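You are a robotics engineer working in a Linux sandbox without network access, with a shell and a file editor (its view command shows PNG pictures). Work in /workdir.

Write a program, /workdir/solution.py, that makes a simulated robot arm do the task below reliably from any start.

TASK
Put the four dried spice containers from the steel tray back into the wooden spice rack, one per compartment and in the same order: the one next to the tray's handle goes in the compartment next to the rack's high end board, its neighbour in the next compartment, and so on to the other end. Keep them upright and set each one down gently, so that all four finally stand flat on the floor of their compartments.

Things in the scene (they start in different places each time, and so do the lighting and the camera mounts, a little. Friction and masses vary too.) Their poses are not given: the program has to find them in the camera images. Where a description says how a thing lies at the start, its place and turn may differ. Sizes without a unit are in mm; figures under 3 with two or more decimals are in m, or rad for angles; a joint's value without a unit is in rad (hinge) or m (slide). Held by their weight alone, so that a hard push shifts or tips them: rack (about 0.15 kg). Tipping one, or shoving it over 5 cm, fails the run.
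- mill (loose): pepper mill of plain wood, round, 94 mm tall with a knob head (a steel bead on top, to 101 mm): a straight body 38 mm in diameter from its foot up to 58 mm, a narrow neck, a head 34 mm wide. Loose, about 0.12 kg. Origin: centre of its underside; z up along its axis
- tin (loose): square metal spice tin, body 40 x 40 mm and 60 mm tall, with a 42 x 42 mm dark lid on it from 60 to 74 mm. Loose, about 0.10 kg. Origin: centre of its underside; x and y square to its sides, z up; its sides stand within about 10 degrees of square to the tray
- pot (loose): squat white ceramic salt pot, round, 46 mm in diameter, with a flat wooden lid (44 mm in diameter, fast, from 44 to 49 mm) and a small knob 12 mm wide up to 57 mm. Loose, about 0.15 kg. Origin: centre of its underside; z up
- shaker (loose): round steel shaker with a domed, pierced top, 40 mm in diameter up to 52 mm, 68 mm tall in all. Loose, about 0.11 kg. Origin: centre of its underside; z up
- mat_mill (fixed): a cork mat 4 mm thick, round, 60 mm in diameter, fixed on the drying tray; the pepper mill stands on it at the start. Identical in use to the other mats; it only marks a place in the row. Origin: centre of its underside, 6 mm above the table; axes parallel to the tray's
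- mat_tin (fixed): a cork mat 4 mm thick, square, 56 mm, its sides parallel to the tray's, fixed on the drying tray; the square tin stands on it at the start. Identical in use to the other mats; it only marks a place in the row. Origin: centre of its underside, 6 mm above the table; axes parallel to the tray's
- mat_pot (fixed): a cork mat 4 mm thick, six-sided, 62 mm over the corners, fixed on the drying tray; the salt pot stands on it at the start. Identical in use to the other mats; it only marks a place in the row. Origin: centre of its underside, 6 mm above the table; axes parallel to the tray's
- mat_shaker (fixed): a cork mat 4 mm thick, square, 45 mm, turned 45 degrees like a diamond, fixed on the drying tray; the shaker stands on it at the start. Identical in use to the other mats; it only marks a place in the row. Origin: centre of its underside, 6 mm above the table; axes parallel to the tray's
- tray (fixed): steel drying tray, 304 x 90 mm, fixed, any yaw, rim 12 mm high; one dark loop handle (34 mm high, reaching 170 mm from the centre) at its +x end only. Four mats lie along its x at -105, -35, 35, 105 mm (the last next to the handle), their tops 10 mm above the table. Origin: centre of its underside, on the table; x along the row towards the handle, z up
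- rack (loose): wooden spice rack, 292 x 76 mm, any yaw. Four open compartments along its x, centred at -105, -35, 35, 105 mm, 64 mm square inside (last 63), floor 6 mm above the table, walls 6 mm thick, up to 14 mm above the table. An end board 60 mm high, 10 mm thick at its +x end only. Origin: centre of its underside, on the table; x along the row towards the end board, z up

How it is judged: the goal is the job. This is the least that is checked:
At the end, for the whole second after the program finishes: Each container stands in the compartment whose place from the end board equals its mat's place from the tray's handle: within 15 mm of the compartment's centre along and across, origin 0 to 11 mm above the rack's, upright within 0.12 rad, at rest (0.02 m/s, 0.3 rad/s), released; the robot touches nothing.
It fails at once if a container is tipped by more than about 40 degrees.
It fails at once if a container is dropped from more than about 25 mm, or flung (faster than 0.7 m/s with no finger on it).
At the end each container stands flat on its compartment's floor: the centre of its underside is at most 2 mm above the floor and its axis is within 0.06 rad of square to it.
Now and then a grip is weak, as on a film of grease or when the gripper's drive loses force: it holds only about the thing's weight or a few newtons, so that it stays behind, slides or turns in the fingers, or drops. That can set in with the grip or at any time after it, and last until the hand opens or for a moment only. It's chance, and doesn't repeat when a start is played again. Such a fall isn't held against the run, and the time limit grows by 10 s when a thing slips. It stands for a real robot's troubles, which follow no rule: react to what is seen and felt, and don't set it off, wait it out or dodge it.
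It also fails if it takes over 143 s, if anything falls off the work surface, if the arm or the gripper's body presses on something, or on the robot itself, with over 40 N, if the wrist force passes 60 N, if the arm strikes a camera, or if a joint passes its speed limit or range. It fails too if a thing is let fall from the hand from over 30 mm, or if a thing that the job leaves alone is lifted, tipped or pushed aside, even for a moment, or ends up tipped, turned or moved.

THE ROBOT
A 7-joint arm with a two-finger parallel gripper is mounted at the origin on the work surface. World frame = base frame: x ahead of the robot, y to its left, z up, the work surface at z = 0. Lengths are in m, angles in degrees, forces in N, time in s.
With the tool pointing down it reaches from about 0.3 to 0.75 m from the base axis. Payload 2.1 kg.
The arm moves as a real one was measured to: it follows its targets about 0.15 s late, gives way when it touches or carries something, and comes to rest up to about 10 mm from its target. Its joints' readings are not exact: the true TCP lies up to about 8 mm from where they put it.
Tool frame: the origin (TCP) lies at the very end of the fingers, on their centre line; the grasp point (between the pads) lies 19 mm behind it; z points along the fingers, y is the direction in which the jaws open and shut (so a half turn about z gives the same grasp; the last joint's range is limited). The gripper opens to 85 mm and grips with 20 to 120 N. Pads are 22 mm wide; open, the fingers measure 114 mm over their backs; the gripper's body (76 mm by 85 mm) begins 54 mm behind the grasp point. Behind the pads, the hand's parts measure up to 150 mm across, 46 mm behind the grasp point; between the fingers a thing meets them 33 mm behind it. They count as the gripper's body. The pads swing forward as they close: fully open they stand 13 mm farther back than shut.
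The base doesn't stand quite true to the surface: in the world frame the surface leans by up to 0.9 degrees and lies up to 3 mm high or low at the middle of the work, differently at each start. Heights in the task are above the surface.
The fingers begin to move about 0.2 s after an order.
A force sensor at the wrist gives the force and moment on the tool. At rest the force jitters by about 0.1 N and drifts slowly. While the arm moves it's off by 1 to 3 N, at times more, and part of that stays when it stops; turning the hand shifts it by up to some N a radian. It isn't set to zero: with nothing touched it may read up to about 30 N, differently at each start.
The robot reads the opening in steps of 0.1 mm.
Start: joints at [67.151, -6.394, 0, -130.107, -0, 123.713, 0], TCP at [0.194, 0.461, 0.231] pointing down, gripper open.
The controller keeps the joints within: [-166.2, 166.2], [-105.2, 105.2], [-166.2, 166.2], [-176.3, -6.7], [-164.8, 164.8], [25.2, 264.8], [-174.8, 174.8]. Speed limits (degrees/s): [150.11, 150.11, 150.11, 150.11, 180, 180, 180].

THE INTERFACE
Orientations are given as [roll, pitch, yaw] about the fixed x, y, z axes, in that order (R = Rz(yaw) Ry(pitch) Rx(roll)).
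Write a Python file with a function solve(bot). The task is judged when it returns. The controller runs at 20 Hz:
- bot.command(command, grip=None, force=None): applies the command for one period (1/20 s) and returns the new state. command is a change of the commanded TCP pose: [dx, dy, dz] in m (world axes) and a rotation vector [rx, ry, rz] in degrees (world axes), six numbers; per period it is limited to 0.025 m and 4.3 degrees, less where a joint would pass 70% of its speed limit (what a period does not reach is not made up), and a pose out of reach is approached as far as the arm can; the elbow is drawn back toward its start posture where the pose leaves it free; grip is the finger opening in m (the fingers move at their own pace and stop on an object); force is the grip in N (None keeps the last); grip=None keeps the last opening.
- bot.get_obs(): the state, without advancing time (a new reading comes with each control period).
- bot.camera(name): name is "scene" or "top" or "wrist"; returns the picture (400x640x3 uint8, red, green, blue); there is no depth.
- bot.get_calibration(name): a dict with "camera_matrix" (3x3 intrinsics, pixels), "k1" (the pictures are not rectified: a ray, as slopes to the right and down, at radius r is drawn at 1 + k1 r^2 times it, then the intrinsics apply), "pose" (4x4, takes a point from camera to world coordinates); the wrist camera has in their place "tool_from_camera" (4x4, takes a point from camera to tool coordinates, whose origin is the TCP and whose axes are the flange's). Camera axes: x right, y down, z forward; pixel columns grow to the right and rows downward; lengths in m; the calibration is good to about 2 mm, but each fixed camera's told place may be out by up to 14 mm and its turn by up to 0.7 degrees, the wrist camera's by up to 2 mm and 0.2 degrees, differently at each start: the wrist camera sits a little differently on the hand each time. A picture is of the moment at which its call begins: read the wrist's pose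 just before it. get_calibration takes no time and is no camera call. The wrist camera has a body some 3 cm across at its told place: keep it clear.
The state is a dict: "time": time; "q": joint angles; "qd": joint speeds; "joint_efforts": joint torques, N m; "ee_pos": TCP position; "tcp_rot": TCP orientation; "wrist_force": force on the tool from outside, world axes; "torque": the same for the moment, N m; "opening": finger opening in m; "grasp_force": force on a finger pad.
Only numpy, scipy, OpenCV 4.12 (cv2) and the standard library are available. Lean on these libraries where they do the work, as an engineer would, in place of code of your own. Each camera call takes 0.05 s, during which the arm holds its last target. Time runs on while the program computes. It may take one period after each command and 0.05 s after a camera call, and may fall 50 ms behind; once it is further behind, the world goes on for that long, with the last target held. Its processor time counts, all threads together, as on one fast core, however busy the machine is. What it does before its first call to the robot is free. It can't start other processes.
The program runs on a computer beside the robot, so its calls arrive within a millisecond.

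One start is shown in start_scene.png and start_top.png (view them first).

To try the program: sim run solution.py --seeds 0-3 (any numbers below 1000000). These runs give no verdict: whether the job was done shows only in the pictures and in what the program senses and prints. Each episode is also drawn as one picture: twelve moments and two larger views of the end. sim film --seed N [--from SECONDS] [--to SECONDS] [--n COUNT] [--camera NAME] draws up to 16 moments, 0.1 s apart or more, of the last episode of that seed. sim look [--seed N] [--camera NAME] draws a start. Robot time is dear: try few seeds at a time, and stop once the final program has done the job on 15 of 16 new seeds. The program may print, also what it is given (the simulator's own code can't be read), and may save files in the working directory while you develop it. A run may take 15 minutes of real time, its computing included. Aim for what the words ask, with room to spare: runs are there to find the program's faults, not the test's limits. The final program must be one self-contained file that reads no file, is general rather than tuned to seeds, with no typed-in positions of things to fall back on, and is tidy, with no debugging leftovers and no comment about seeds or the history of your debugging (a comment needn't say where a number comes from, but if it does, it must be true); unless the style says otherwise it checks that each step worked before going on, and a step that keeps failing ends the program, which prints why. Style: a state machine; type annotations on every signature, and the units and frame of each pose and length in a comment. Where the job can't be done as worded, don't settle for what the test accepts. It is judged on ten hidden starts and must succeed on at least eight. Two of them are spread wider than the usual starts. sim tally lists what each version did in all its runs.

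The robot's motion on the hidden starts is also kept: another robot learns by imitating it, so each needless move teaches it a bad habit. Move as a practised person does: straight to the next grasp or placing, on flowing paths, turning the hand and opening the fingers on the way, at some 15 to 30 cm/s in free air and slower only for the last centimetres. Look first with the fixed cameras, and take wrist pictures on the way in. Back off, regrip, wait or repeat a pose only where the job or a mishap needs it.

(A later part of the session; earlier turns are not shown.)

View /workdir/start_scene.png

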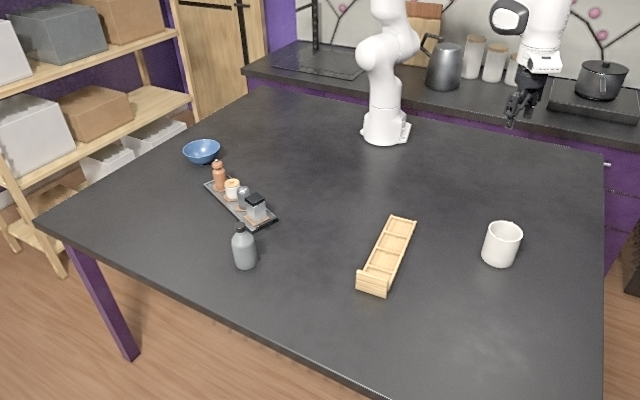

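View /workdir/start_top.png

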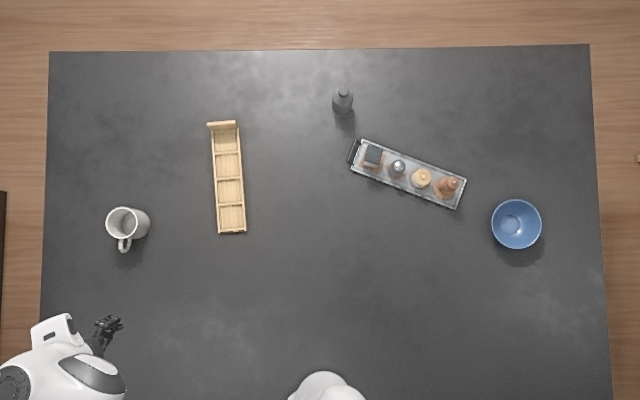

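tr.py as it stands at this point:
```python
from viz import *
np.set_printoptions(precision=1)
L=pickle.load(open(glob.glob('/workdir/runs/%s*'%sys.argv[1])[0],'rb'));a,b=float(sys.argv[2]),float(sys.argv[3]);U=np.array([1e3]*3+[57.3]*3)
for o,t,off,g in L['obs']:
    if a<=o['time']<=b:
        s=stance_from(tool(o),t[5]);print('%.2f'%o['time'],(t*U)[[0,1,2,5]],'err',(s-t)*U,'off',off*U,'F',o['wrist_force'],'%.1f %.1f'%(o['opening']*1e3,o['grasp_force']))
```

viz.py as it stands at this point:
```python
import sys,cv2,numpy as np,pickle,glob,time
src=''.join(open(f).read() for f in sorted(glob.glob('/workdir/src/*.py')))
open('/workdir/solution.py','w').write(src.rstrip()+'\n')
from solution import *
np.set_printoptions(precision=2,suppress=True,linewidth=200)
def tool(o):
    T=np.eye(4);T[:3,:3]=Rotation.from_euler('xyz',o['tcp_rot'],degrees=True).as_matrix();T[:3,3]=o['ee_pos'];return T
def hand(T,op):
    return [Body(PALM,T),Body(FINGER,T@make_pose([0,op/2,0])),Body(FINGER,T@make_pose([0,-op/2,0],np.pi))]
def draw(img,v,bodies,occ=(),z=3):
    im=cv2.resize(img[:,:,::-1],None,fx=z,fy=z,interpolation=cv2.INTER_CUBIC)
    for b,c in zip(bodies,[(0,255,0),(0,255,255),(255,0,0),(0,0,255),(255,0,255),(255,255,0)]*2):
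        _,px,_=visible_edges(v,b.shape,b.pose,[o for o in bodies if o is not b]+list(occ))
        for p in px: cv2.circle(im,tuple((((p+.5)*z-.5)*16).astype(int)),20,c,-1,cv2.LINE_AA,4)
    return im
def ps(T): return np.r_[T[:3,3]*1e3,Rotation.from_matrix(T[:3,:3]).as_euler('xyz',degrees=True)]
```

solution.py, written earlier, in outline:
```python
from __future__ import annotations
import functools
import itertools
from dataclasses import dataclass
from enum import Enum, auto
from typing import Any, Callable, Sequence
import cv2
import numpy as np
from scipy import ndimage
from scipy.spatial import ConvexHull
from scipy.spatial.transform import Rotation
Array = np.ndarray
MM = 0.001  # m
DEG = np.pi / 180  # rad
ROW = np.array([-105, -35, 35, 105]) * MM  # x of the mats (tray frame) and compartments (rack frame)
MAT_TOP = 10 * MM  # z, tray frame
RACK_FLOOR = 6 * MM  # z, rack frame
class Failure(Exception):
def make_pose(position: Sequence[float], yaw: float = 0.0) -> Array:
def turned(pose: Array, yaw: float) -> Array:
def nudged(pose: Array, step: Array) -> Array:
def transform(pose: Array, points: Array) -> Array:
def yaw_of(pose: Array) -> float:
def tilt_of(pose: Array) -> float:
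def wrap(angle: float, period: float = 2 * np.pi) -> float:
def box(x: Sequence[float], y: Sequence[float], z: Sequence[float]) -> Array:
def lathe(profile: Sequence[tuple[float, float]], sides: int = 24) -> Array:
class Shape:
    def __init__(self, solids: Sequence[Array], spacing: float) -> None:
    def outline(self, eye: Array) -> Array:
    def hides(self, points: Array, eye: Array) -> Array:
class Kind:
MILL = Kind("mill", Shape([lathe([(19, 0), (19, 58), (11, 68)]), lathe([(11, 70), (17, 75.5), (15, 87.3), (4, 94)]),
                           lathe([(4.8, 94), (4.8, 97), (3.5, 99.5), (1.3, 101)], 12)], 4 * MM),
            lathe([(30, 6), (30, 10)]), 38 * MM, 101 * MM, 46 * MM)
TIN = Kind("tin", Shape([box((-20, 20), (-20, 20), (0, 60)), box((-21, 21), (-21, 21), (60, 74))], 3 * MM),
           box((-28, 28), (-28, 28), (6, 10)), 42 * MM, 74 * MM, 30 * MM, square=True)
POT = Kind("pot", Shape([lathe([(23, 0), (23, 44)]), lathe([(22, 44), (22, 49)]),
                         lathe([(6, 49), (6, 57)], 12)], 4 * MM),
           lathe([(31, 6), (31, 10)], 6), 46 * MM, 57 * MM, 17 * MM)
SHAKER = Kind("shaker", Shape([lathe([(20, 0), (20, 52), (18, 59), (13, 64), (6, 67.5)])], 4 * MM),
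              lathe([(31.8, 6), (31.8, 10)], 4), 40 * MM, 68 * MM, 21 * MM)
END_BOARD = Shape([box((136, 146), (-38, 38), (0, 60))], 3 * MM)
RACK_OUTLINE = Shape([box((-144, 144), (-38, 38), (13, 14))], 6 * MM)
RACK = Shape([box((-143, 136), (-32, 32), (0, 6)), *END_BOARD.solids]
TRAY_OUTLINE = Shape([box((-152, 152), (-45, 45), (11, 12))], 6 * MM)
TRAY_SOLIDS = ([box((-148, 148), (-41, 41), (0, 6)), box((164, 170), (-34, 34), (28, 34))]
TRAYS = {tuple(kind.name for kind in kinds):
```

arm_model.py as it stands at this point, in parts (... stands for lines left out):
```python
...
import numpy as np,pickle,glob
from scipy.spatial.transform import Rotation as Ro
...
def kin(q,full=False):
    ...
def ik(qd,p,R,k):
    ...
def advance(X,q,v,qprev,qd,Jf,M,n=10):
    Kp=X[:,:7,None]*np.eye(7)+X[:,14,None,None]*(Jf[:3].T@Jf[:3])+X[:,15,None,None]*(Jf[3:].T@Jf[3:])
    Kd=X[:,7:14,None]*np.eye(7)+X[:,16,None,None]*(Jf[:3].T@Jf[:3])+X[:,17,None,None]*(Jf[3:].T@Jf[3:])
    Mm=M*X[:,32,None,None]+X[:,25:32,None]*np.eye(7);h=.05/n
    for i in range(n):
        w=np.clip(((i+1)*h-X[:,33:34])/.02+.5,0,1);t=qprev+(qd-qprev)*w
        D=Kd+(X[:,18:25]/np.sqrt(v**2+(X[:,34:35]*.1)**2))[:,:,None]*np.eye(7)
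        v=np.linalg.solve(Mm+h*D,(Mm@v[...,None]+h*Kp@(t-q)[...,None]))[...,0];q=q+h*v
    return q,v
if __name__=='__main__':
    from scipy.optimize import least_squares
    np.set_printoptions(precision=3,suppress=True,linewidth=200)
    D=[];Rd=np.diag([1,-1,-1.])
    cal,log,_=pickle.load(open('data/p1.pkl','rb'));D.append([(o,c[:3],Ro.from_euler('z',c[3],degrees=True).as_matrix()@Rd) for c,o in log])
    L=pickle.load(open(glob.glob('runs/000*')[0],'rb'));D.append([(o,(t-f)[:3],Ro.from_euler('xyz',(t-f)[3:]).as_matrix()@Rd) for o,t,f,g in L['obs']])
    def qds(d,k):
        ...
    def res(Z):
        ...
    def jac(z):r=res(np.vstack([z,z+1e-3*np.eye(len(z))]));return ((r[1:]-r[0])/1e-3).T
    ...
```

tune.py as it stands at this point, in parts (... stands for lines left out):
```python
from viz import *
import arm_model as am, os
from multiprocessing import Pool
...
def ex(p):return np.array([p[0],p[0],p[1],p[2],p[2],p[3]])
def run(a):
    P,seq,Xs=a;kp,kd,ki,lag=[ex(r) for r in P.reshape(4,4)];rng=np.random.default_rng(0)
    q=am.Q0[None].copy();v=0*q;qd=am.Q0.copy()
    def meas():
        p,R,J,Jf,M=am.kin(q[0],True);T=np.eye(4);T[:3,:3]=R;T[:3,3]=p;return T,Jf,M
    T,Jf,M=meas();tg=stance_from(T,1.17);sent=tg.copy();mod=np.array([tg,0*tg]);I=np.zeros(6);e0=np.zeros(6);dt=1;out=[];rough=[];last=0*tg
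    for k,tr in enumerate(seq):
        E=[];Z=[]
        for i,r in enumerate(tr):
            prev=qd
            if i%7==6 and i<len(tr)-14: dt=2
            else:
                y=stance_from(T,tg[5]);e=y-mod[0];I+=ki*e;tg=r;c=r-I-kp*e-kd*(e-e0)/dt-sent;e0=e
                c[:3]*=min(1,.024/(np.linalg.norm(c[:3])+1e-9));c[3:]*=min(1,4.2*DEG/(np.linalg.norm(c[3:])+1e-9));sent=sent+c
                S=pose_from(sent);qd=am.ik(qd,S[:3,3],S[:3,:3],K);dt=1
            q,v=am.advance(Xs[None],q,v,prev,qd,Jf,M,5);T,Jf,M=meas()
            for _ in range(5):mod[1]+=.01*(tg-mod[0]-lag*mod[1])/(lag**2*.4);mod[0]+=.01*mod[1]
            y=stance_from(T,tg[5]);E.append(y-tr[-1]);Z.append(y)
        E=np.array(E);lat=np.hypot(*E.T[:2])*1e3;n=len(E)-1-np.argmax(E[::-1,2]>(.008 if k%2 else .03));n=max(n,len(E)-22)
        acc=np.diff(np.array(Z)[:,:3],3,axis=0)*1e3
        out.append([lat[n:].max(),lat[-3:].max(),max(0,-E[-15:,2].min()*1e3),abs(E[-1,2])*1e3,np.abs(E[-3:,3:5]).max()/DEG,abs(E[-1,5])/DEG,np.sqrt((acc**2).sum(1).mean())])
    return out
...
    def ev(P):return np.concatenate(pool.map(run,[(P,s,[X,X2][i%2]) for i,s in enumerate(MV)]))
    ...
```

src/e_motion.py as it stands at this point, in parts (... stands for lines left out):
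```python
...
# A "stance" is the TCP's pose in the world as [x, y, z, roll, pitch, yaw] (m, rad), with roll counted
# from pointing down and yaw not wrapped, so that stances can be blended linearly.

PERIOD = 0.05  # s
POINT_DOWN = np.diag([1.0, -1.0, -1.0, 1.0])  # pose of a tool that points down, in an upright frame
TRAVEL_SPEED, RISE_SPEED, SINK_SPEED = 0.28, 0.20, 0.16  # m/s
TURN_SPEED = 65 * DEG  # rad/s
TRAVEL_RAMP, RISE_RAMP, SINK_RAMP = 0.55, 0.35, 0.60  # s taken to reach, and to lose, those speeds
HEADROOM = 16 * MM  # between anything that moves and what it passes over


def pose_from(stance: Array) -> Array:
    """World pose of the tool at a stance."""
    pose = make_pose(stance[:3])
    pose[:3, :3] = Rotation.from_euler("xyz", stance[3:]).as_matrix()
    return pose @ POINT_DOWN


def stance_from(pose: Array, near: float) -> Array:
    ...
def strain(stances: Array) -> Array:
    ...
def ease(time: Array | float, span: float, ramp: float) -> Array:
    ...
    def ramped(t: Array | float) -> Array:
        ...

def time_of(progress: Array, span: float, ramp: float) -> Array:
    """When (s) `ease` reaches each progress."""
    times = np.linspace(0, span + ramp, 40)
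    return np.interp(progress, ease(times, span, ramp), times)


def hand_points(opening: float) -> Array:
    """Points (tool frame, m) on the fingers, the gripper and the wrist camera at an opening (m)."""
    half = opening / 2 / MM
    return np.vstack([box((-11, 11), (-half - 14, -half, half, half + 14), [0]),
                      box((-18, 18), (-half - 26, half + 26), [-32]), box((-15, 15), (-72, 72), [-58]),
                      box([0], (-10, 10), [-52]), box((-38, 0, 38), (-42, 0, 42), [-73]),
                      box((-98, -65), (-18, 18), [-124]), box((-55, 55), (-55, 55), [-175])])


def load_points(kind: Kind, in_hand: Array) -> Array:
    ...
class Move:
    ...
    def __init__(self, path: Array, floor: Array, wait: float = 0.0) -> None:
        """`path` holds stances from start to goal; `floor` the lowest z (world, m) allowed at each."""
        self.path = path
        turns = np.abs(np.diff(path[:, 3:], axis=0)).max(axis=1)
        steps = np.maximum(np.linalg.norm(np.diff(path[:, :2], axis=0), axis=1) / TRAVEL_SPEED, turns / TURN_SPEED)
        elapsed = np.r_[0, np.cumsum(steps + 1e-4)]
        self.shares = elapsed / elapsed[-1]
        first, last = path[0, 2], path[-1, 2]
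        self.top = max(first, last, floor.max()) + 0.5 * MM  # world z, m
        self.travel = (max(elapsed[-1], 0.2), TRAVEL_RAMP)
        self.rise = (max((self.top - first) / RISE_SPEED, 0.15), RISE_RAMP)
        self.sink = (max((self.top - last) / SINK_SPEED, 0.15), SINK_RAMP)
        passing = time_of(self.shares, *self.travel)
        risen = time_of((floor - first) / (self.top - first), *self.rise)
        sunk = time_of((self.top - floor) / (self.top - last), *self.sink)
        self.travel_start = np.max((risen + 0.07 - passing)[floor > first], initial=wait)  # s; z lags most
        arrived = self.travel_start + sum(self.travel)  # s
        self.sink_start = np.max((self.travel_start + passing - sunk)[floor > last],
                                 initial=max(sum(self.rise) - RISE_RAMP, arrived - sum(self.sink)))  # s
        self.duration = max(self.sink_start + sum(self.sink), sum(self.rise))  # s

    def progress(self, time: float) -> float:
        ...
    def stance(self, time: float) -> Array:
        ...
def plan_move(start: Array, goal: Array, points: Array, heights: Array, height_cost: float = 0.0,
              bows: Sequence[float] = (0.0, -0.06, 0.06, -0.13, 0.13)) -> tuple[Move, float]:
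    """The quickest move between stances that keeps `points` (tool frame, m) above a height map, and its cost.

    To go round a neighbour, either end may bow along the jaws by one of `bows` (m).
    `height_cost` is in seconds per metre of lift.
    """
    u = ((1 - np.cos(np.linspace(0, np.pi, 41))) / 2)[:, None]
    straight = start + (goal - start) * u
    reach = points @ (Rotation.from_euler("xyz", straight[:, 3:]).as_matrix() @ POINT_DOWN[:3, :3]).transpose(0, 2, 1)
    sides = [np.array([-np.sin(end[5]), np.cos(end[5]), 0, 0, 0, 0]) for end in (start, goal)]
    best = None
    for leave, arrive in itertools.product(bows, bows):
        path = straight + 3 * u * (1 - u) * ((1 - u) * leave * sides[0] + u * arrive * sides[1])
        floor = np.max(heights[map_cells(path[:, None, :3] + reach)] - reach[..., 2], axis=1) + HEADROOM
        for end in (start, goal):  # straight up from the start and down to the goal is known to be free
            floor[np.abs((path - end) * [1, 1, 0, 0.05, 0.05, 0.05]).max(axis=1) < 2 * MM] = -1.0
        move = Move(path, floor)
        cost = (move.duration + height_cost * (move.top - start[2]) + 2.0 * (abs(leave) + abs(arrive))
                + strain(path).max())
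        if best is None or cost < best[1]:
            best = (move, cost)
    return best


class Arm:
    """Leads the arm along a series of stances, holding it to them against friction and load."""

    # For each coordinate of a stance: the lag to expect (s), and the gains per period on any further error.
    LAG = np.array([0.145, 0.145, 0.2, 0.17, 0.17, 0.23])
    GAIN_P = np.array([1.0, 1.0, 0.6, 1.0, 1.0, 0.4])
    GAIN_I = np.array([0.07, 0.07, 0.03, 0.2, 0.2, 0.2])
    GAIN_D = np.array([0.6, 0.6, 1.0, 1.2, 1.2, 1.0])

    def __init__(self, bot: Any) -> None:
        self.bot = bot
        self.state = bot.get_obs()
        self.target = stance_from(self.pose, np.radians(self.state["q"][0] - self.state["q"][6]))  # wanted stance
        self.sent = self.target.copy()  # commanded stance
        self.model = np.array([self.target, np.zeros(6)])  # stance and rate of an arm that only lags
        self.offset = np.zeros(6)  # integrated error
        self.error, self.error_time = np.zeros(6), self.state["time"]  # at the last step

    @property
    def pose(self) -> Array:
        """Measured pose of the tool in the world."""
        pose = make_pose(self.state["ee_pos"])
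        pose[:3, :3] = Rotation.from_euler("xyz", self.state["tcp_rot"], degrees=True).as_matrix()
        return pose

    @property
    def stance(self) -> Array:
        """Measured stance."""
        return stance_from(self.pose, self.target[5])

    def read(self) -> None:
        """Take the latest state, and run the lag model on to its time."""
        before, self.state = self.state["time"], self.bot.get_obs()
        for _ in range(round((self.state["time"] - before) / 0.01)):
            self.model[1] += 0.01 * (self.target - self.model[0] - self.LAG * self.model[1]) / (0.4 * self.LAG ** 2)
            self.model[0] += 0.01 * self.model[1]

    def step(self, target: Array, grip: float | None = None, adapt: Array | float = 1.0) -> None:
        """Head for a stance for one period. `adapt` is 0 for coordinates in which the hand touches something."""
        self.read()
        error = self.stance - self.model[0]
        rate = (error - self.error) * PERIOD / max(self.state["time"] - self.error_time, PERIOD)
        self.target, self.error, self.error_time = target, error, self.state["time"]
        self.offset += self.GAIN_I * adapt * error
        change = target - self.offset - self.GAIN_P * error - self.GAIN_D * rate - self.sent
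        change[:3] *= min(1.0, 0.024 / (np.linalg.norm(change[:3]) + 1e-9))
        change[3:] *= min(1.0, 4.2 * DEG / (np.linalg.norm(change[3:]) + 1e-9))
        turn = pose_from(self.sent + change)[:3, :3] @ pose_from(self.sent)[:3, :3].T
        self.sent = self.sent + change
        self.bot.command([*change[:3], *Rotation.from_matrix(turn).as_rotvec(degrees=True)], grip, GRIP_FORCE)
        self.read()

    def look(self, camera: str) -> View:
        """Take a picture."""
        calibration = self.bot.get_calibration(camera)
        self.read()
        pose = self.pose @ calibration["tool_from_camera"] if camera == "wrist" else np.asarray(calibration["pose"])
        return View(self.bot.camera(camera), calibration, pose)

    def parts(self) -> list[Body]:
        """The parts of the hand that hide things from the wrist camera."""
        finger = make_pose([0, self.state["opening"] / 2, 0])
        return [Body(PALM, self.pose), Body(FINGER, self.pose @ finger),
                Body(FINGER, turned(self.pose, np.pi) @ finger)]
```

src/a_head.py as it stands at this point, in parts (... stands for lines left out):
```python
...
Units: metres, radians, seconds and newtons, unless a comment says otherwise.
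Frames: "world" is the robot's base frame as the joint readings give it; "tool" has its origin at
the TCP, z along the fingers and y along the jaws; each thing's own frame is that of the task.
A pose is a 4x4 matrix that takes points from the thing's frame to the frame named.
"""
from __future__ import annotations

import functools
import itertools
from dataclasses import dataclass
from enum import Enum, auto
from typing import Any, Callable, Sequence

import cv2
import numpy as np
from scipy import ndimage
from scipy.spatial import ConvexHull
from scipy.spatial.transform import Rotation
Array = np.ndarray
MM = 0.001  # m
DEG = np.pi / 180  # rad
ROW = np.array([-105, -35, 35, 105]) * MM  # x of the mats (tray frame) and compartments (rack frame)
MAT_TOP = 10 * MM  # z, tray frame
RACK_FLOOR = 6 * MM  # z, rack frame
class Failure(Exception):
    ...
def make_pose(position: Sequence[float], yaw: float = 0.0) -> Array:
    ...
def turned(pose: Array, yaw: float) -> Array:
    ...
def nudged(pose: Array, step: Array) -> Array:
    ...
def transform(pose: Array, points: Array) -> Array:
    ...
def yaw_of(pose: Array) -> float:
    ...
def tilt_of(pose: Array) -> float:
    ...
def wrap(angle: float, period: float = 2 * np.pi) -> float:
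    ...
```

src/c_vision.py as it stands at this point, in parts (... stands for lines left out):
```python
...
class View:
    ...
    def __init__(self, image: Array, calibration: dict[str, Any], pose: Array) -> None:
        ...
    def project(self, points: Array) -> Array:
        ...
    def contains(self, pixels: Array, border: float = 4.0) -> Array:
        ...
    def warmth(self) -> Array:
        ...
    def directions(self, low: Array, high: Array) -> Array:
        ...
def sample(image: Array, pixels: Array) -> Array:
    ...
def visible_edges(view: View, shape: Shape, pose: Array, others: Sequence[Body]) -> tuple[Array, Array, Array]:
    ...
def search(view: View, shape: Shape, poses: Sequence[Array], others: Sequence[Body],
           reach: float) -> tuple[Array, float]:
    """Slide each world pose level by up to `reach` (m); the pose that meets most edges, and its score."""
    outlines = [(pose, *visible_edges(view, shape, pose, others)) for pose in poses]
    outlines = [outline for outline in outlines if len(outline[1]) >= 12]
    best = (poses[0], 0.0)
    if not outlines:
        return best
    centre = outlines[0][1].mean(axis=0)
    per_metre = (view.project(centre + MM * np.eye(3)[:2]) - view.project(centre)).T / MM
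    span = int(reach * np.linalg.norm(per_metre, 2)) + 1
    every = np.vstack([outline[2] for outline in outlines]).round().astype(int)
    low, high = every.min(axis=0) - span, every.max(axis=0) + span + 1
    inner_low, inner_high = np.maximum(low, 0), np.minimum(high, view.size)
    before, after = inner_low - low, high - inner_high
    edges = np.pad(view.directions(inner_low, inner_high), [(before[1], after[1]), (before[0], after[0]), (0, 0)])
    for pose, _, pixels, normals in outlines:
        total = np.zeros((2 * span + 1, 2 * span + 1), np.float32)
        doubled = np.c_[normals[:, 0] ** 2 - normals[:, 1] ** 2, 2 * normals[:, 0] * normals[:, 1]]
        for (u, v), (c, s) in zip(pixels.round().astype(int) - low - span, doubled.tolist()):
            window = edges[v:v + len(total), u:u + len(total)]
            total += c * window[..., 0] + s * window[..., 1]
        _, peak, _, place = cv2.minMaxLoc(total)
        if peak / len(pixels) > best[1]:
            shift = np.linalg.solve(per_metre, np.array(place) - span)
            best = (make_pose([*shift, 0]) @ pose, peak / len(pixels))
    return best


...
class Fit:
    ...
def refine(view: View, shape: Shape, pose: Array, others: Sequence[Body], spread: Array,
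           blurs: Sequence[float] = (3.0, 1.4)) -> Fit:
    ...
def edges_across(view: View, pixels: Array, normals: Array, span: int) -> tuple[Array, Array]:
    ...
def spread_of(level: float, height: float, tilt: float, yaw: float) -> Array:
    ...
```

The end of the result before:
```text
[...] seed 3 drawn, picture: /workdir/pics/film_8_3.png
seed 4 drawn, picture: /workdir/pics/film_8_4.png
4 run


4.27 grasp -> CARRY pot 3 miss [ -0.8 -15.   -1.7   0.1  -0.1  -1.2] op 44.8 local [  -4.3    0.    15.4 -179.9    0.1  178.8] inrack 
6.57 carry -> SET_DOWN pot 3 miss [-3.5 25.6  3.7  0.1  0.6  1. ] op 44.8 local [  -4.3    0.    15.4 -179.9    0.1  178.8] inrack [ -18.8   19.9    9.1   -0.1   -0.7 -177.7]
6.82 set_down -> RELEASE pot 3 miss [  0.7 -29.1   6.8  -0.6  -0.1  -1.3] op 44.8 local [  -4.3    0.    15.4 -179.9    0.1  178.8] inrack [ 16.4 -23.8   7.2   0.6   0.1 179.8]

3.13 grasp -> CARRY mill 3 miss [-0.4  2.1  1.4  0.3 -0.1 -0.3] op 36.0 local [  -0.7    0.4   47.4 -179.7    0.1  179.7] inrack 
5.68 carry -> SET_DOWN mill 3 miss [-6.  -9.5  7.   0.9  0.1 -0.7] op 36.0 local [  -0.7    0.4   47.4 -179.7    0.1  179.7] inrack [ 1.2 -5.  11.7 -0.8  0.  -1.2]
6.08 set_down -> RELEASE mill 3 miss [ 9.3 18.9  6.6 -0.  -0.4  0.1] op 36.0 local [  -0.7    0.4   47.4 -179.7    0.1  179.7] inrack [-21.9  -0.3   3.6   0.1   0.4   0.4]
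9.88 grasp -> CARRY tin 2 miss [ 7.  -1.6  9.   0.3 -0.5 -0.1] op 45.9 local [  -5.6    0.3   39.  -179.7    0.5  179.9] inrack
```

```bash
cd /workdir; python3 tr.py 001 1.5 4.8
```

```text
1.50 [269.7 272.5 231.7  57. ] err [-10.8  33.4  -1.6  -0.   -0.1   2.6] off [-0.2  6.2 -0.9  0.4  1.1 -1.5] F [ 2.7  0.4 -1.1] 62.0 0.0
1.55 [274.9 259.5 231.7  56.3] err [-7.6 33.5 -1.7  0.1 -0.2  2.5] off [-0.2  6.5 -1.   0.4  1.1 -1.6] F [ 4.6 -1.4 -0.1] 62.0 0.0
1.60 [280.2 246.6 231.7  55.6] err [-6.  33.4 -2.   0.2 -0.2  2.5] off [ 0.2  6.7 -1.   0.5  1.  -1.6] F [ 4.3 -0.9  1.8] 62.0 0.0
1.65 [285.4 233.6 231.7  54.9] err [-6.8 33.1 -2.3  0.3 -0.1  2.6] off [ 0.6  7.  -1.1  0.5  1.  -1.7] F [ 3.9 -0.5  0.6] 62.0 0.0
1.70 [290.6 220.6 231.7  54.2] err [-9.7 33.  -2.5  0.3  0.1  2.7] off [ 0.9  7.2 -1.1  0.6  1.  -1.7] F [ 4.7 -0.2  1. ] 62.0 0.0
1.75 [295.8 207.6 231.7  53.5] err [-13.   33.4  -2.4   0.2   0.2   2.9] off [ 1.1  7.4 -1.2  0.6  1.  -1.8] F [ 3.7 -0.6  0.5] 62.0 0.0
1.80 [301.  194.7 231.7  52.8] err [-15.   34.1  -1.7   0.    0.1   3. ] off [ 1.   7.7 -1.3  0.7  1.  -1.7] F [ 2.7  0.1 -0.2] 62.0 0.0
1.85 [306.3 181.7 231.7  52.1] err [-14.9  34.4  -0.6  -0.2  -0.3   3. ] off [ 0.8  8.  -1.3  0.7  1.  -1.7] F [ 2.  -0.6  0.4] 62.0 0.0
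1.90 [311.5 168.7 231.7  51.4] err [-13.1  33.6   0.4  -0.3  -0.7   2.9] off [ 0.6  8.3 -1.4  0.6  1.  -1.7] F [ 2.9 -0.2 -1. ] 62.0 0.0
1.95 [316.7 155.7 231.7  50.7] err [-10.9  31.7   1.   -0.2  -0.9   2.8] off [ 0.6  8.5 -1.3  0.6  0.9 -1.6] F [ 4.  -1.7  0.6] 62.0 0.0
2.00 [321.9 142.8 231.7  50.1] err [-9.4 29.5  0.8  0.  -0.9  2.7] off [ 0.6  8.7 -1.3  0.5  0.7 -1.6] F [ 3.7 -0.4  1.2] 62.0 0.0
2.05 [327.2 129.8 231.7  49.4] err [-9.4 28.2  0.1  0.3 -0.6  2.7] off [ 0.8  8.7 -1.3  0.5  0.5 -1.7] F [ 3.2 -1.3  0.3] 62.0 0.0
2.10 [332.4 116.8 231.7  48.7] err [-10.6  28.6  -0.7   0.4  -0.3   2.7] off [ 1.   8.5 -1.3  0.6  0.4 -1.7] F [ 3.3 -1.6  0.4] 62.0 0.0
2.15 [337.6 103.8 231.7  48. ] err [-12.1  30.9  -1.4   0.3  -0.1   2.8] off [ 1.1  8.4 -1.3  0.7  0.3 -1.7] F [ 3.1 -0.5  0.3] 62.0 0.0
2.20 [342.8  90.9 231.7  47.3] err [-13.3  34.   -1.5   0.   -0.1   2.9] off [ 1.1  8.5 -1.3  0.7  0.3 -1.7] F [ 3.3  0.8 -0.3] 62.0 0.0
2.25 [348.1  77.9 231.7  46.6] err [-14.2  35.9  -1.4  -0.3  -0.    3. ] off [ 1.   8.8 -1.4  0.7  0.3 -1.7] F [3.6 1.8 0.8] 62.0 0.0
2.30 [353.3  64.9 231.7  45.9] err [-14.5  35.5  -1.3  -0.5  -0.    3. ] off [ 0.9  9.2 -1.4  0.7  0.3 -1.6] F [4.1 1.4 0.1] 62.0 0.0
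2.35 [358.5  52.  231.7  45.2] err [-14.1  32.8  -1.1  -0.4  -0.1   3. ] off [ 0.7  9.6 -1.5  0.6  0.3 -1.6] F [ 4.1  2.1 -0.2] 62.0 0.0
2.40 [363.7  39.  231.7  44.5] err [-13.7  29.1  -0.5  -0.2  -0.4   2.8] off [ 0.5  9.8 -1.5  0.5  0.2 -1.5] F [ 3.7 -0.8  1.8] 62.0 0.0
2.45 [369.   26.  231.7  43.8] err [-13.8  25.9   0.6   0.1  -0.8   2.7] off [ 0.4  9.8 -1.5  0.5  0.2 -1.5] F [ 3.5 -2.3  0.8] 62.0 0.0
2.50 [374.2  13.  231.7  43.1] err [-14.6  24.8   1.9   0.4  -1.1   2.6] off [ 0.3  9.5 -1.5  0.5  0.  -1.6] F [ 3.8 -3.4  0.1] 62.0 0.0
2.55 [379.4   0.1 231.7  42.4] err [-16.1  26.7   3.1   0.4  -1.3   2.6] off [ 0.1  9.1 -1.4  0.6 -0.2 -1.6] F [ 2.8 -2.7  0.7] 62.0 0.0
2.60 [384.6 -12.9 231.7  41.7] err [-18.1  30.8   3.8   0.2  -1.2   2.8] off [-0.2  8.9 -1.3  0.6 -0.5 -1.6] F [ 3.2 -1.  -0.4] 62.0 0.0
2.65 [389.9 -25.9 231.5  41. ] err [-19.6  35.6   4.2  -0.1  -0.8   3. ] off [-0.6  9.  -1.2  0.7 -0.7 -1.6] F [ 3.5  1.3 -0.7] 62.0 0.0
2.70 [395.1 -38.9 230.9  40.3] err [-20.3  38.8   4.6  -0.3  -0.4   3.1] off [-1.1  9.4 -1.1  0.7 -0.9 -1.6] F [ 3.2  2.4 -0.8] 62.0 0.0
2.75 [400.3 -51.8 229.6  39.6] err [-19.6  38.9   5.6  -0.3  -0.    3.1] off [-1.7 10.  -1.   0.6 -1.  -1.5] F [3.5 2.5 0.5] 62.0 0.0
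2.80 [405.5 -64.8 227.4  38.9] err [-17.5  35.2   7.3  -0.3   0.2   3.1] off [-2.2 10.6 -0.9  0.5 -1.  -1.4] F [ 3.8  1.4 -0.1] 62.0 0.0
2.85 [410.8 -77.8 224.3  38.2] err [-15.1  28.5   9.5  -0.4   0.2   3. ] off [-2.6 11.  -0.8  0.5 -0.9 -1.4] F [ 5.3 -0.4  0.7] 62.0 0.0
2.90 [416.  -90.8 220.1  37.5] err [-13.8  21.4  12.   -0.5   0.3   2.9] off [-2.8 10.9 -0.7  0.4 -0.9 -1.4] F [ 3.5 -2.  -0.7] 62.0 0.0
3.00 [ 426.4 -116.7  208.7   36.1] err [-16.7  19.7  16.9  -0.3   0.6   2.9] off [-2.9  9.9 -0.6  0.3 -0.8 -1.4] F [ 3.7 -4.  -0.1] 62.0 0.0
3.05 [ 431.8 -128.   202.7   35.2] err [-19.9  25.8  19.   -0.    0.8   3.3] off [-3.2  9.  -0.5  0.2 -0.7 -1.4] F [ 2.6 -2.3  0.2] 62.0 0.0
3.10 [ 437.2 -139.2  196.2   34.3] err [-21.3  34.6  21.5   0.1   0.6   3.8] off [-3.6  8.6 -0.5  0.2 -0.6 -1.3] F [ 1.4  1.  -0. ] 62.0 0.0
3.15 [ 442.5 -150.8  189.1   33.5] err [-20.5  41.4  24.3   0.1   0.3   4. ] off [-4.2  9.  -0.4  0.2 -0.4 -1.2] F [2.2 3.6 0.4] 62.0 0.0
3.20 [ 447.8 -162.8  181.7   32.7] err [-18.3  43.2  26.9  -0.1  -0.1   3.9] off [-4.8  9.9 -0.4  0.2 -0.4 -1.1] F [3.1 3.3 0.4] 62.0 0.0
3.25 [ 453.1 -174.9  174.    31.9] err [-16.7  38.9  29.   -0.2  -0.4   3.6] off [-5.1 11.  -0.2  0.1 -0.4 -0.9] F [4.4 2.1 0.2] 62.0 0.0
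3.35 [ 462.6 -197.9  158.4   30.6] err [-17.5  18.7  30.6   0.   -0.2   2.7] off [-5.4 11.  -0.1  0.1 -0.5 -0.9] F [ 3.6 -4.2 -0.4] 62.0 0.0
3.40 [ 466.5 -207.4  150.3   30. ] err [-19.1  10.4  30.8   0.2   0.3   2.4] off [-5.8 10.2 -0.   0.  -0.6 -1. ] F [ 2.1 -5.5  0. ] 62.0 0.0
3.45 [ 469.8 -215.2  142.2   29.6] err [-18.3   8.8  30.6   0.4   0.6   2.3] off [-6.3  9.   0.1  0.  -0.5 -1.1] F [ 1.6 -4.8  0.6] 62.0 0.0
3.50 [ 472.3 -221.4  134.2   29.2] err [-14.2  13.2  29.6   0.3   0.7   2.2] off [-6.9  8.   0.1  0.1 -0.4 -1.2] F [ 2.3 -3.7  0.6] 62.0 0.0
3.55 [ 474.1 -225.8  126.1   28.9] err [-7.7 20.4 28.4  0.2  0.5  2.1] off [-7.3  7.5  0.2  0.1 -0.3 -1.2] F [3.3 1.4 0.4] 62.0 0.0
3.60 [ 475.3 -228.5  118.    28.8] err [-1.4 25.1 27.2  0.1  0.4  2.1] off [-7.4  7.8  0.2  0.1 -0.2 -1.2] F [4.5 3.3 0.5] 62.0 0.0
3.70 [ 476.1 -230.5  102.    28.7] err [ 2.3 11.8 25.5 -0.1  0.7  1.4] off [-7.   8.8  0.1  0.1 -0.1 -1.1] F [ 6.   2.1 -0.7] 62.0 0.0
3.75 [ 476.1 -230.3   94.    28.7] err [-0.7 -3.1 26.2 -0.1  1.1  0.9] off [-6.7  9.3 -0.   0.1  0.  -1. ] F [ 4.4 -0.5  0.3] 62.0 0.0
3.80 [ 476.1 -230.    86.5   28.8] err [ -4.8 -16.4  26.8   0.1   1.2   0.3] off [-6.6  8.9 -0.1  0.1  0.2 -0.9] F [ 4.2 -2.9  0.4] 62.0 0.0
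3.85 [ 476.1 -229.8   79.7   28.8] err [ -8.  -22.9  26.    0.4   1.1  -0. ] off [-7.   7.8 -0.1  0.1  0.5 -0.9] F [ 1.1 -6.7  0.4] 62.0 0.0
3.90 [ 476.1 -229.7   73.8   28.9] err [ -7.2 -19.2  23.9   0.7   0.6  -0. ] off [-7.5  6.2 -0.2  0.1  0.7 -0.9] F [ 1.3 -6.1  0.6] 62.0 0.0
3.95 [ 476.1 -229.6   68.9   28.9] err [-2.6 -7.  20.7  0.8  0.1  0.4] off [-8.   4.9 -0.2  0.3  0.8 -0.9] F [ 2.3 -3.3  0.3] 62.0 0.0
4.05 [ 476.1 -229.5   62.3   28.9] err [ 9.7 19.7 13.1  0.4 -0.2  1.8] off [-7.7  5.5 -0.3  0.4  0.8 -0.6] F [ 4.9  3.  -0.2] 62.0 0.0
4.10 [ 476.2 -229.2   60.2   28.9] err [12.5 24.1 10.1  0.1 -0.1  1.9] off [-7.1  6.9 -0.4  0.5  0.7 -0.2] F [ 6.2  5.3 -0.5] 62.0 0.0
4.15 [ 476.3 -228.8   58.9   29. ] err [11.1 19.1  7.6 -0.2  0.2  1.5] off [-6.2  8.6 -0.5  0.5  0.7  0.2] F [ 7.   6.2 -0.9] 62.0 0.0
4.20 [ 476.4 -228.5   58.3   29. ] err [ 4.9  4.5  5.3 -0.3  0.5  0.5] off [-5.4 10.  -0.6  0.5  0.7  0.5] F [ 7.8  3.6 -0.9] 62.0 0.0
4.25 [ 476.5 -228.4   58.1   29. ] err [ -4.2 -14.6   3.5  -0.3   0.7  -0.5] off [-5.  10.3 -0.7  0.4  0.8  0.6] F [ 3.8 -3.2 -0.4] 62.0 0.0
4.30 [ 476.5 -228.3   58.    29. ] err [-12.4 -29.8   2.4  -0.2   0.7  -1.1] off [-5.3  9.3 -0.7  0.4  1.   0.6] F [ 1.4 -7.2 -0.1] 62.0 0.0
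4.35 [ 476.5 -228.3   58.    29. ] err [-14.9 -33.9   1.7   0.1   0.4  -1.2] off [-6.2  7.3 -0.7  0.3  1.1  0.4] F [-1.4 -9.3  0.1] 62.0 0.0
4.40 [ 476.5 -228.3   58.    29. ] err [ -9.8 -24.2   0.9   0.4  -0.   -0.6] off [-7.2  4.9 -0.7  0.4  1.1  0.2] F [ 0.2 -7.5  0.4] 62.0 0.0
4.45 [ 476.5 -228.3   58.    29. ] err [ 1.5 -3.7 -0.1  0.6 -0.4  0.3] off [-7.9  3.3 -0.7  0.4  1.1  0. ] F [ 2.  -2.8  1. ] 62.0 0.0
4.50 [ 476.5 -228.3   58.    29. ] err [13.8 19.6 -0.7  0.7 -0.9  0.9] off [-7.8  3.  -0.7  0.6  1.1  0.1] F [ 6.2  4.6 -0.1] 62.0 0.0
4.55 [ 476.5 -228.3   58.    29. ] err [21.2 34.6 -1.   0.5 -1.   1.1] off [-6.8  4.4 -0.8  0.7  0.9  0.3] F [7.8 9.9 0.1] 56.1 0.0
4.60 [ 476.5 -228.3   58.    29. ] err [21.2 34.2 -1.2  0.2 -0.8  0.9] off [-5.4  6.8 -0.8  0.8  0.7  0.5] F [7.7 9.5 0.1] 48.8 0.0
4.65 [ 476.5 -228.3   58.    29. ] err [14.3 18.3 -1.  -0.3 -0.4  0.1] off [-5.4  6.8 -0.8  0.8  0.7  0.5] F [7.7 7.1 0.9] 41.4 0.1
4.70 [ 476.5 -228.3   58.    29. ] err [ 2.6 -7.6 -0.2 -0.6  0.1 -0.9] off [-5.4  6.8 -0.8  0.8  0.7  0.5] F [4.3 1.8 0.9] 33.9 10.3
4.75 [ 476.5 -228.3   58.    29. ] err [ -9.5 -31.9   0.6  -0.8   0.2  -1.7] off [-5.4  6.8 -0.8  0.8  0.7  0.5] F [ 0.2 -1.4 18.7] 30.1 35.7
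```

```bash
cd /workdir; cat > recon.py <<'E'
from viz import *
for k in '1234':
    f=glob.glob('runs/00%s*'%k)[0];L=pickle.load(open(f,'rb'));O=L['obs']
    # observation that each step saw: the last one recorded before it (after a picture: one period later, not recorded)
    print(k,len(O),[round(p[1]['time'],2) for p in L['pics']][:8],O[0][0]['time'])
E
python3 recon.py
python3 - <<'E'
s=open('/workdir/arm_model.py').read()
a=s.index('X0=');b=s.index("if __name__")
s=s[:a]+'''X0=np.r_[40,30,50,25,35,25,10, 4,6,5,5,3,2,1, 750,15,37,2, [.5]*7, [.1]*7, 1, .05,.02,.02]
def advance(X,S,hist,Jf,M,n=10):
    """S=(q,v,filtered target); hist = the last four joint targets, newest last"""
    q,v,f=S
    Kp=X[:,:7,None]*np.eye(7)+X[:,14,None,None]*(Jf[:3].T@Jf[:3])+X[:,15,None,None]*(Jf[3:].T@Jf[3:])
    Kd=X[:,7:14,None]*np.eye(7)+X[:,16,None,None]*(Jf[:3].T@Jf[:3])+X[:,17,None,None]*(Jf[3:].T@Jf[3:])
    Mm=M*X[:,32,None,None]+X[:,25:32,None]*np.eye(7);h=.05/n
    for i in range(n):
        t=hist[0]+sum((hist[k]-hist[k-1])*np.clip(((i+1)*h+.05*(3-k)-X[:,33:34])/.02+.5,0,1) for k in(1,2,3))
        f=f+(t-f)*(1-np.exp(-h/X[:,35:36]))
        D=Kd+(X[:,18:25]/np.sqrt(v**2+(X[:,34:35]*.1)**2))[:,:,None]*np.eye(7)
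        v=np.linalg.solve(Mm+h*D,(Mm@v[...,None]+h*Kp@(f-q)[...,None]))[...,0];q=q+h*v
    return q,v,f
if __name__=='__main__':
    from scipy.optimize import least_squares
    import solution as so
    np.set_printoptions(precision=3,suppress=True,linewidth=200)
    D=[];Rd=np.diag([1,-1,-1.]);cv=lambda s:(s[:3],Ro.from_euler('xyz',s[3:]).as_matrix()@Rd)
    cal,log,_=pickle.load(open('data/p1.pkl','rb'));D.append([(o,c[:3],Ro.from_euler('z',c[3],degrees=True).as_matrix()@Rd) for c,o in log if o['time']<19.8])
    L=pickle.load(open(glob.glob('runs/000*')[0],'rb'));D.append([(o,*cv(t-f)) for o,t,f,g in L['obs']])
    for k in '1234':
        O=pickle.load(open(glob.glob('runs/00%s*'%k)[0],'rb'))['obs'];d=[]
        def st(o,y):
            T=np.eye(4);T[:3,:3]=Ro.from_euler('xyz',o['tcp_rot'],degrees=True).as_matrix();T[:3,3]=o['ee_pos'];return so.stance_from(T,y)
        e0=np.zeros(6);f0=np.zeros(6);t0=O[0][0]['time']-.05
        for o,t,f,g in O:
            if g==0:break
            e=(f-f0)/np.array([.07,.07,.03,.2,.2,.2]);r=(e-e0)*.05/(o['time']-t0);e0,f0,t0=e,f,o['time']
            d.append((o,*cv(t-f-np.array([1,1,.6,1,1,.4])*e-np.array([.6,.6,1,1.2,1.2,1])*r)))
        D.append(d)
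    def qds(d,k):
        qd=np.radians(d[0][0]['q']);out=[];t=d[0][0]['time']-.05
        for o,p,R in d:qd=ik(qd,p,R,k);out.append(qd)
        return np.array(out)
    k=.04
    P=[[(o,qd,kin(np.radians(o['q']),True)) for (o,_,_),qd in zip(d,qds(d,k))] for d in D]
    def res(Z):
        X=X0*np.exp(Z);out=[]
        for d in P:
            q=np.tile(np.radians(d[0][0]['q']),(len(X),1));S=(q,0*q,q);H=[q[0]]*4;t=d[0][0]['time']-.05
            for o,qd,(p,R,J,Jf,M) in d:
                for _ in range(round((o['time']-t)/.05)-1):H=H[1:]+H[-1:];S=advance(X,S,H,Jf,M)
                H=H[1:]+[qd];S=advance(X,S,H,Jf,M);t=o['time']
                out.append((S[0]-np.radians(o['q']))@J.T*([1e3]*3+[57.3*3]*3))
        return np.c_[np.concatenate(out,1),Z*3]
    def jac(z):r=res(np.vstack([z,z+1e-3*np.eye(len(z))]));return ((r[1:]-r[0])/1e-3).T
    r=least_squares(lambda z:res(z[None])[0],np.zeros(36),jac,loss='soft_l1',max_nfev=40)
    print(X0*np.exp(r.x));pickle.dump((X0*np.exp(r.x),k),open('data/arm.pkl','wb'))
    for e in np.split(r.fun[:-36].reshape(-1,6),np.cumsum([len(d) for d in P])[:-1]):print(e.std(0))
'''
open('/workdir/arm_model.py','w').write(s)
E
time OMP_NUM_THREADS=1 python3 arm_model.py
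```

```text
1 81 [0.0, 0.05, 2.9, 3.25, 3.6, 3.95] 0.55
2 86 [0.0, 0.05, 2.21, 2.56, 2.91] 0.6083
3 198 [0.0, 0.05, 2.57, 2.92, 3.27, 4.62, 4.97, 5.32] 0.5167
4 195 [0.0, 0.05, 1.38, 1.73, 2.08, 3.48, 3.83, 4.18] 0.4833
[ 21.504  26.272  55.368  23.759  31.465  29.801   7.448   3.848   5.617   7.082   6.074   3.685   2.141   0.927 815.143  10.926  41.347   1.52    1.167   1.672   0.49    0.769   0.672   1.041
   0.261   0.044   0.142   0.373   0.048   0.055   0.026   0.004   1.09    0.063   0.01    0.033]
[0.66  0.678 0.95  0.326 0.329 0.202]
[0.899 2.067 1.375 0.298 0.404 0.985]
[0.936 1.017 0.843 0.579 0.527 0.252]
[1.947 2.642 2.165 0.252 0.263 0.276]
[0.804 1.198 0.532 0.507 0.607 0.303]
[0.454 0.739 0.448 0.259 0.213 0.214]

real	0m51.472s
user	0m51.159s
sys	0m0.240s
```

```bash
cd /workdir; sed -i 's/TRAVEL_RAMP, RISE_RAMP, SINK_RAMP = 0.55, 0.35, 0.60/TRAVEL_RAMP, RISE_RAMP, SINK_RAMP = 0.75, 0.40, 0.70/' src/e_motion.py; python3 - <<'E'
s=open('/workdir/tune.py').read()
s=s.replace("q=am.Q0[None].copy();v=0*q;qd=am.Q0.copy()","q=am.Q0[None].copy();SS=(q,0*q,q);qd=am.Q0.copy();H=[qd]*4;ef=np.zeros(6);ff=0;hy=np.zeros(3)")
s=s.replace("q,v=am.advance(Xs[None],q,v,prev,qd,Jf,M,5)","H=H[1:]+[qd];SS=am.advance(Xs[None],SS,H,Jf,M,5);q=SS[0]")
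s=s.replace("kp,kd,ki,lag=[ex(r) for r in P.reshape(4,4)]","kp,kd,ki,lag=[ex(r) for r in P.reshape(5,4)[:4]];fa,fb,fc,fd=P[16:]")
s=s.replace("tg=r;c=r-I-kp*e-kd*(e-e0)/dt-sent;e0=e","""ff+=fc*(np.tanh((r[2]-tg[2])/.001)-ff)*min(1,abs(r[2]-tg[2])/.001);az=np.arctan2(r[1],r[0]);tg=r;ef+=fd*(e-ef)
                F=ff*np.r_[fa*MM*np.cos(az),fa*MM*np.sin(az),0,-fb*DEG*np.sin(az-r[5]),fb*DEG*np.cos(az-r[5]),0]*[1,1,1,-1,-1,1]*[1,1,1,1,1,1]
                c=r-F-I-kp*ef-kd*(e-e0)/dt-sent;e0=e""")
a=s.index("if __name__")
s=s[:a]+'''if __name__=='__main__':
    pool=Pool(4);X2=X.copy();X2[33]+=.02;X2[7:14]*=.8;X2[0]*=1.5
    def ev(P):return np.concatenate(pool.map(run,[(P,s,[X,X2][i%2]) for i,s in enumerate(MV)]))
    W=np.array([.7,1,.7,.5,1,.3,4])
    cost=lambda P:np.sqrt((ev(P)**2).mean(0))@W
    for n,P in (('pd',[[1,.6,1,.4],[.6,1,1.2,1],[.07,.03,.2,.2],[.145,.2,.17,.23],[0,0,.5,1]]),('none',[[0]*4,[0]*4,[0]*4,[.17]*4,[0,0,.5,1]]),('I',[[0]*4,[0]*4,[.15,.03,.15,.15],[.15,.18,.17,.22],[0,0,.5,1]])):
        o=ev(np.array(P,float).ravel());print(n,o.mean(0),o.max(0))
    P=np.array(P,float).ravel();best=cost(P);st=np.r_[np.repeat([.15,.3,.04,.015],4),2,.3,.2,.3]
    for rnd in range(5):
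        for i in range(20):
            for sg in(1,-1):
                Q=P.copy();Q[i]+=sg*st[i]
                if (Q[i]<0 and i not in(4,5,6,7,17)) or Q[18]>1 or Q[19]>1:continue
                c=cost(Q)
                if c<best-.02:best,P=c,Q;break
        o=ev(P);print(best,P.reshape(5,4),o.mean(0),o.max(0),flush=True)
'''
open('/workdir/tune.py','w').write(s)
E
time OMP_NUM_THREADS=1 python3 tune.py new
```

```text
pd [38.72 35.05  1.64  1.14  1.09  0.91  5.24] [67.73 66.07  7.66  3.15  2.94  2.06  7.25]
none [8.86 5.31 0.03 1.68 0.79 0.41 1.08] [13.69  6.64  0.89  3.15  1.2   0.93  1.23]
I [5.87 4.07 2.07 2.73 0.5  0.25 1.05] [8.73 6.61 6.73 6.53 1.07 0.61 1.2 ]
13.589119987489493 [[0.15 0.15 0.15 0.  ]
 [0.3  0.3  0.3  0.  ]
 [0.19 0.03 0.11 0.15]
 [0.15 0.2  0.17 0.22]
 [2.   0.3  0.7  1.  ]] [4.51 2.61 1.13 2.11 0.49 0.22 1.06] [7.48 4.64 4.71 4.18 1.19 0.76 1.22]
11.516266802568218 [[0.3  0.3  0.3  0.  ]
 [0.3  0.6  0.3  0.  ]
 [0.19 0.07 0.07 0.15]
 [0.14 0.21 0.17 0.22]
 [2.   0.6  0.7  1.  ]] [3.91 1.94 0.32 1.42 0.48 0.31 1.07] [7.1  4.6  2.7  3.54 1.21 0.7  1.25]
10.576404054430109 [[0.45 0.15 0.3  0.  ]
 [0.3  0.9  0.3  0.  ]
 [0.19 0.11 0.03 0.15]
 [0.14 0.21 0.17 0.22]
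 [4.   0.9  0.7  1.  ]] [3.44 1.87 0.15 1.49 0.37 0.3  1.06] [5.38 3.75 1.73 3.79 0.8  0.73 1.21]
10.456426594666654 [[0.45 0.15 0.3  0.  ]
 [0.3  0.9  0.3  0.  ]
 [0.19 0.07 0.03 0.15]
 [0.15 0.21 0.17 0.22]
 [4.   0.9  0.9  1.  ]] [3.61 1.74 0.16 1.34 0.38 0.25 1.06] [5.99 3.36 1.38 3.42 0.81 0.75 1.2 ]
10.355577260689035 [[0.45 0.15 0.3  0.  ]
 [0.3  0.9  0.3  0.  ]
 [0.15 0.07 0.03 0.15]
 [0.15 0.21 0.17 0.22]
 [4.   1.2  0.9  1.  ]] [3.23 1.78 0.18 1.52 0.4  0.26 1.06] [5.33 3.3  1.3  4.03 0.99 0.69 1.21]

real	3m44.996s
user	12m44.719s
sys	0m0.801s
```

```bash
cd /workdir; cat > t10.py <<'E'
import sys;sys.argv=sys.argv[:1]
from tune import *
pool=Pool(4);X2=X.copy();X2[33]+=.02;X2[7:14]*=.8;X2[0]*=1.5
for g in (1,1.5,2):
    P=np.array([[.4,.15,.3,0],[.3,.7,.3,0],[.15,.06,.05,.15],[.15,.21,.17,.22],[4,1,.85,1]]);P[:3]*=g
    for Y in(X,X2):
        o=np.concatenate(pool.map(run,[(P.ravel(),s,Y) for s in MV]));print(g,o.mean(0),o.max(0))
E
OMP_NUM_THREADS=1 python3 t10.py
python3 - <<'E'
s=open('/workdir/src/e_motion.py').read()
a=s.index('class Arm:')
s=s[:a]+'''class Arm:
    """Leads the arm along a series of stances, holding it to them against friction and load."""

    # For each coordinate of a stance: the lag to expect (s), and the gains per period on any further
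    # error. The gains are modest because the arm rings at about 2 Hz.
    LAG = np.array([0.15, 0.15, 0.21, 0.17, 0.17, 0.22])
    GAIN_P = np.array([0.35, 0.35, 0.15, 0.3, 0.3, 0.0])
    GAIN_I = np.array([0.14, 0.14, 0.06, 0.05, 0.05, 0.15])
    GAIN_D = np.array([0.3, 0.3, 0.7, 0.3, 0.3, 0.0])

    def __init__(self, bot: Any) -> None:
        self.bot = bot
        self.state = bot.get_obs()
        self.target = stance_from(self.pose, np.radians(self.state["q"][0] - self.state["q"][6]))  # wanted stance
        self.sent = self.target.copy()  # commanded stance
        self.model = np.array([self.target, np.zeros(6)])  # stance and rate of an arm that only lags
        self.offset = np.zeros(6)  # integrated error
        self.error, self.error_time = np.zeros(6), self.time  # at the last step
        self.rising = 0.0  # the last vertical direction, from -1 to 1
        self.forces = collections.deque([np.asarray(self.state["wrist_force"])], maxlen=15)  # world axes, N

    @property
    def time(self) -> float:
        """Time of the latest state (s)."""
        return self.state["time"]

    @property
    def opening(self) -> float:
        """Measured opening of the fingers (m)."""
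        return self.state["opening"]

    @property
    def pose(self) -> Array:
        """Measured pose of the tool in the world."""
        pose = make_pose(self.state["ee_pos"])
        pose[:3, :3] = Rotation.from_euler("xyz", self.state["tcp_rot"], degrees=True).as_matrix()
        return pose

    @property
    def stance(self) -> Array:
        """Measured stance."""
        return stance_from(self.pose, self.target[5])

    @property
    def usual_force(self) -> Array:
        """What the wrist sensor has mostly read of late (world axes, N)."""
        return np.median(self.forces, axis=0)

    def read(self) -> None:
        """Take the latest state, and run the lag model on to its time."""
        before, self.state = self.time, self.bot.get_obs()
        for _ in range(round((self.time - before) / 0.01)):
            self.model[1] += 0.01 * (self.target - self.model[0] - self.LAG * self.model[1]) / (0.4 * self.LAG ** 2)
            self.model[0] += 0.01 * self.model[1]

    def friction(self, target: Array) -> Array:
        """The error of stance that joint friction causes: outwards when rising, inwards when sinking."""
        climb = (target[2] - self.target[2]) / MM
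        self.rising += 0.85 * min(1.0, abs(climb)) * (np.tanh(climb) - self.rising)
        bearing = np.arctan2(target[1], target[0])
        return self.rising * np.array([4 * MM * np.cos(bearing), 4 * MM * np.sin(bearing), 0,
                                       DEG * np.sin(bearing - target[5]), -DEG * np.cos(bearing - target[5]), 0])

    def step(self, target: Array, grip: float | None = None, adapt: Array | float = 1.0) -> None:
        """Head for a stance for one period. `adapt` is 0 for coordinates in which the hand touches something."""
        self.read()
        error = self.stance - self.model[0]
        rate = (error - self.error) * PERIOD / max(self.time - self.error_time, PERIOD)
        self.offset = np.clip(self.offset + self.GAIN_I * adapt * error, -OFFSET_LIMIT, OFFSET_LIMIT)
        change = target - self.friction(target) - self.offset - self.GAIN_P * error - self.GAIN_D * rate - self.sent
        change[:3] *= min(1.0, 0.024 / (np.linalg.norm(change[:3]) + 1e-9))
        change[3:] *= min(1.0, 4.2 * DEG / (np.linalg.norm(change[3:]) + 1e-9))
        turn = pose_from(self.sent + change)[:3, :3] @ pose_from(self.sent)[:3, :3].T
        self.target, self.sent, self.error, self.error_time = target, self.sent + change, error, self.time
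        self.bot.command([*change[:3], *Rotation.from_matrix(turn).as_rotvec(degrees=True)], grip, GRIP_FORCE)
        self.read()
        self.forces.append(np.asarray(self.state["wrist_force"]))

    def halt(self, grip: float | None = None) -> None:
        """Come to rest as soon as the arm's lag allows."""
        stop = self.model[0] + 0.6 * self.LAG * self.model[1]
        for _ in range(6):
            self.step(stop, grip, adapt=0.0)

    def look(self, camera: str) -> View:
        """Take a picture."""
        calibration = self.bot.get_calibration(camera)
        self.read()
        pose = self.pose @ calibration["tool_from_camera"] if camera == "wrist" else np.asarray(calibration["pose"])
        return View(self.bot.camera(camera), calibration, pose)


'''
s=s.replace("HEADROOM = 16 * MM  # between anything that moves and what it passes over\n","""HEADROOM = 16 * MM  # between anything that moves and what it passes over
OFFSET_LIMIT = np.array([0.05, 0.05, 0.05, 0.2, 0.2, 0.2])  # largest standing correction of a stance
GRIP_FORCE = 40.0  # N
PAD_CENTRE = np.array([0, 0, -19 * MM])  # tool frame
""")
s=s.replace("box((-11, 11), (-half - 14, -half, half, half + 14), [0])","box((-11, 11), (-half - 14, -half, half, half + 14), [0]), box([0], between, [0])")
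s=s.replace("def hand_points(opening: float) -> Array:\n    \"\"\"Points (tool frame, m) on the fingers, the gripper and the wrist camera at an opening (m).\"\"\"",
"def hand_points(opening: float, between: Sequence[float] = (-15, 0, 15)) -> Array:\n    \"\"\"Points (tool frame, m) on the hand and its camera at an opening (m), and `between` (mm) the finger tips.\"\"\"")
s=s.replace("box([0], (-10, 10), [-52]), ","")
s=s.replace("bows: Sequence[float] = (0.0, -0.06, 0.06, -0.13, 0.13)) -> tuple[Move, float]:","bows: Sequence[float] = (0.0, -0.06, 0.06, -0.13, 0.13), wait: float = 0.0) -> tuple[Move, float]:").replace("move = Move(path, floor)","move = Move(path, floor, wait)")
s=s.replace("`height_cost` is in seconds per metre of lift.","`height_cost` is in seconds per metre of lift; `wait` is as for `Move`.")
s=s.replace('''"""`path` holds stances from start to goal; `floor` the lowest z (world, m) allowed at each."""''','''"""`path` holds stances, `floor` the lowest z (world, m) at each. Travel begins after `wait` (s) or later."""''')
open('/workdir/src/e_motion.py','w').write(s)
s=open('/workdir/src/a_head.py').read()
s=s.replace("import functools","import collections\nimport functools").replace("Any, Callable, Sequence","Any, Callable, Iterator, Sequence")
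open('/workdir/src/a_head.py','w').write(s)
s=open('/workdir/src/c_vision.py').read()
s=s.replace('''    for pose, _, pixels, normals in outlines:
        total = np.zeros((2 * span + 1, 2 * span + 1), np.float32)
''','''    away = np.arange(-span, span + 1, dtype=np.float32) ** 2 / span ** 2
    for pose, _, pixels, normals in outlines:
        total = -0.03 * len(pixels) * (away[:, None] + away)  # of equal matches, the nearest wins
''')
open('/workdir/src/c_vision.py','w').write(s)
E
```

```text
1 [3.42 1.86 0.2  1.77 0.46 0.25 1.02] [5.95 4.09 1.69 4.05 1.14 0.67 1.19]
1 [3.24 1.86 0.33 1.35 0.46 0.27 1.08] [5.12 3.86 1.94 3.18 0.96 0.76 1.27]
1.5 [4.   2.16 0.08 1.5  0.45 0.22 1.1 ] [8.16 5.11 0.84 3.94 0.9  0.96 1.27]
1.5 [7.27 5.46 0.29 1.28 0.56 0.32 1.4 ] [19.66 16.95  2.08  2.8   1.12  1.09  2.28]
2 [37.19 34.23  0.75  1.4   1.02  1.04  4.56] [71.62 71.62  3.95  3.95  2.31  2.47  6.74]
2 [70.7  67.16  3.07  2.46  1.24  1.59  5.38] [94.78 94.78 18.18  7.54  2.76  3.04  6.93]
```

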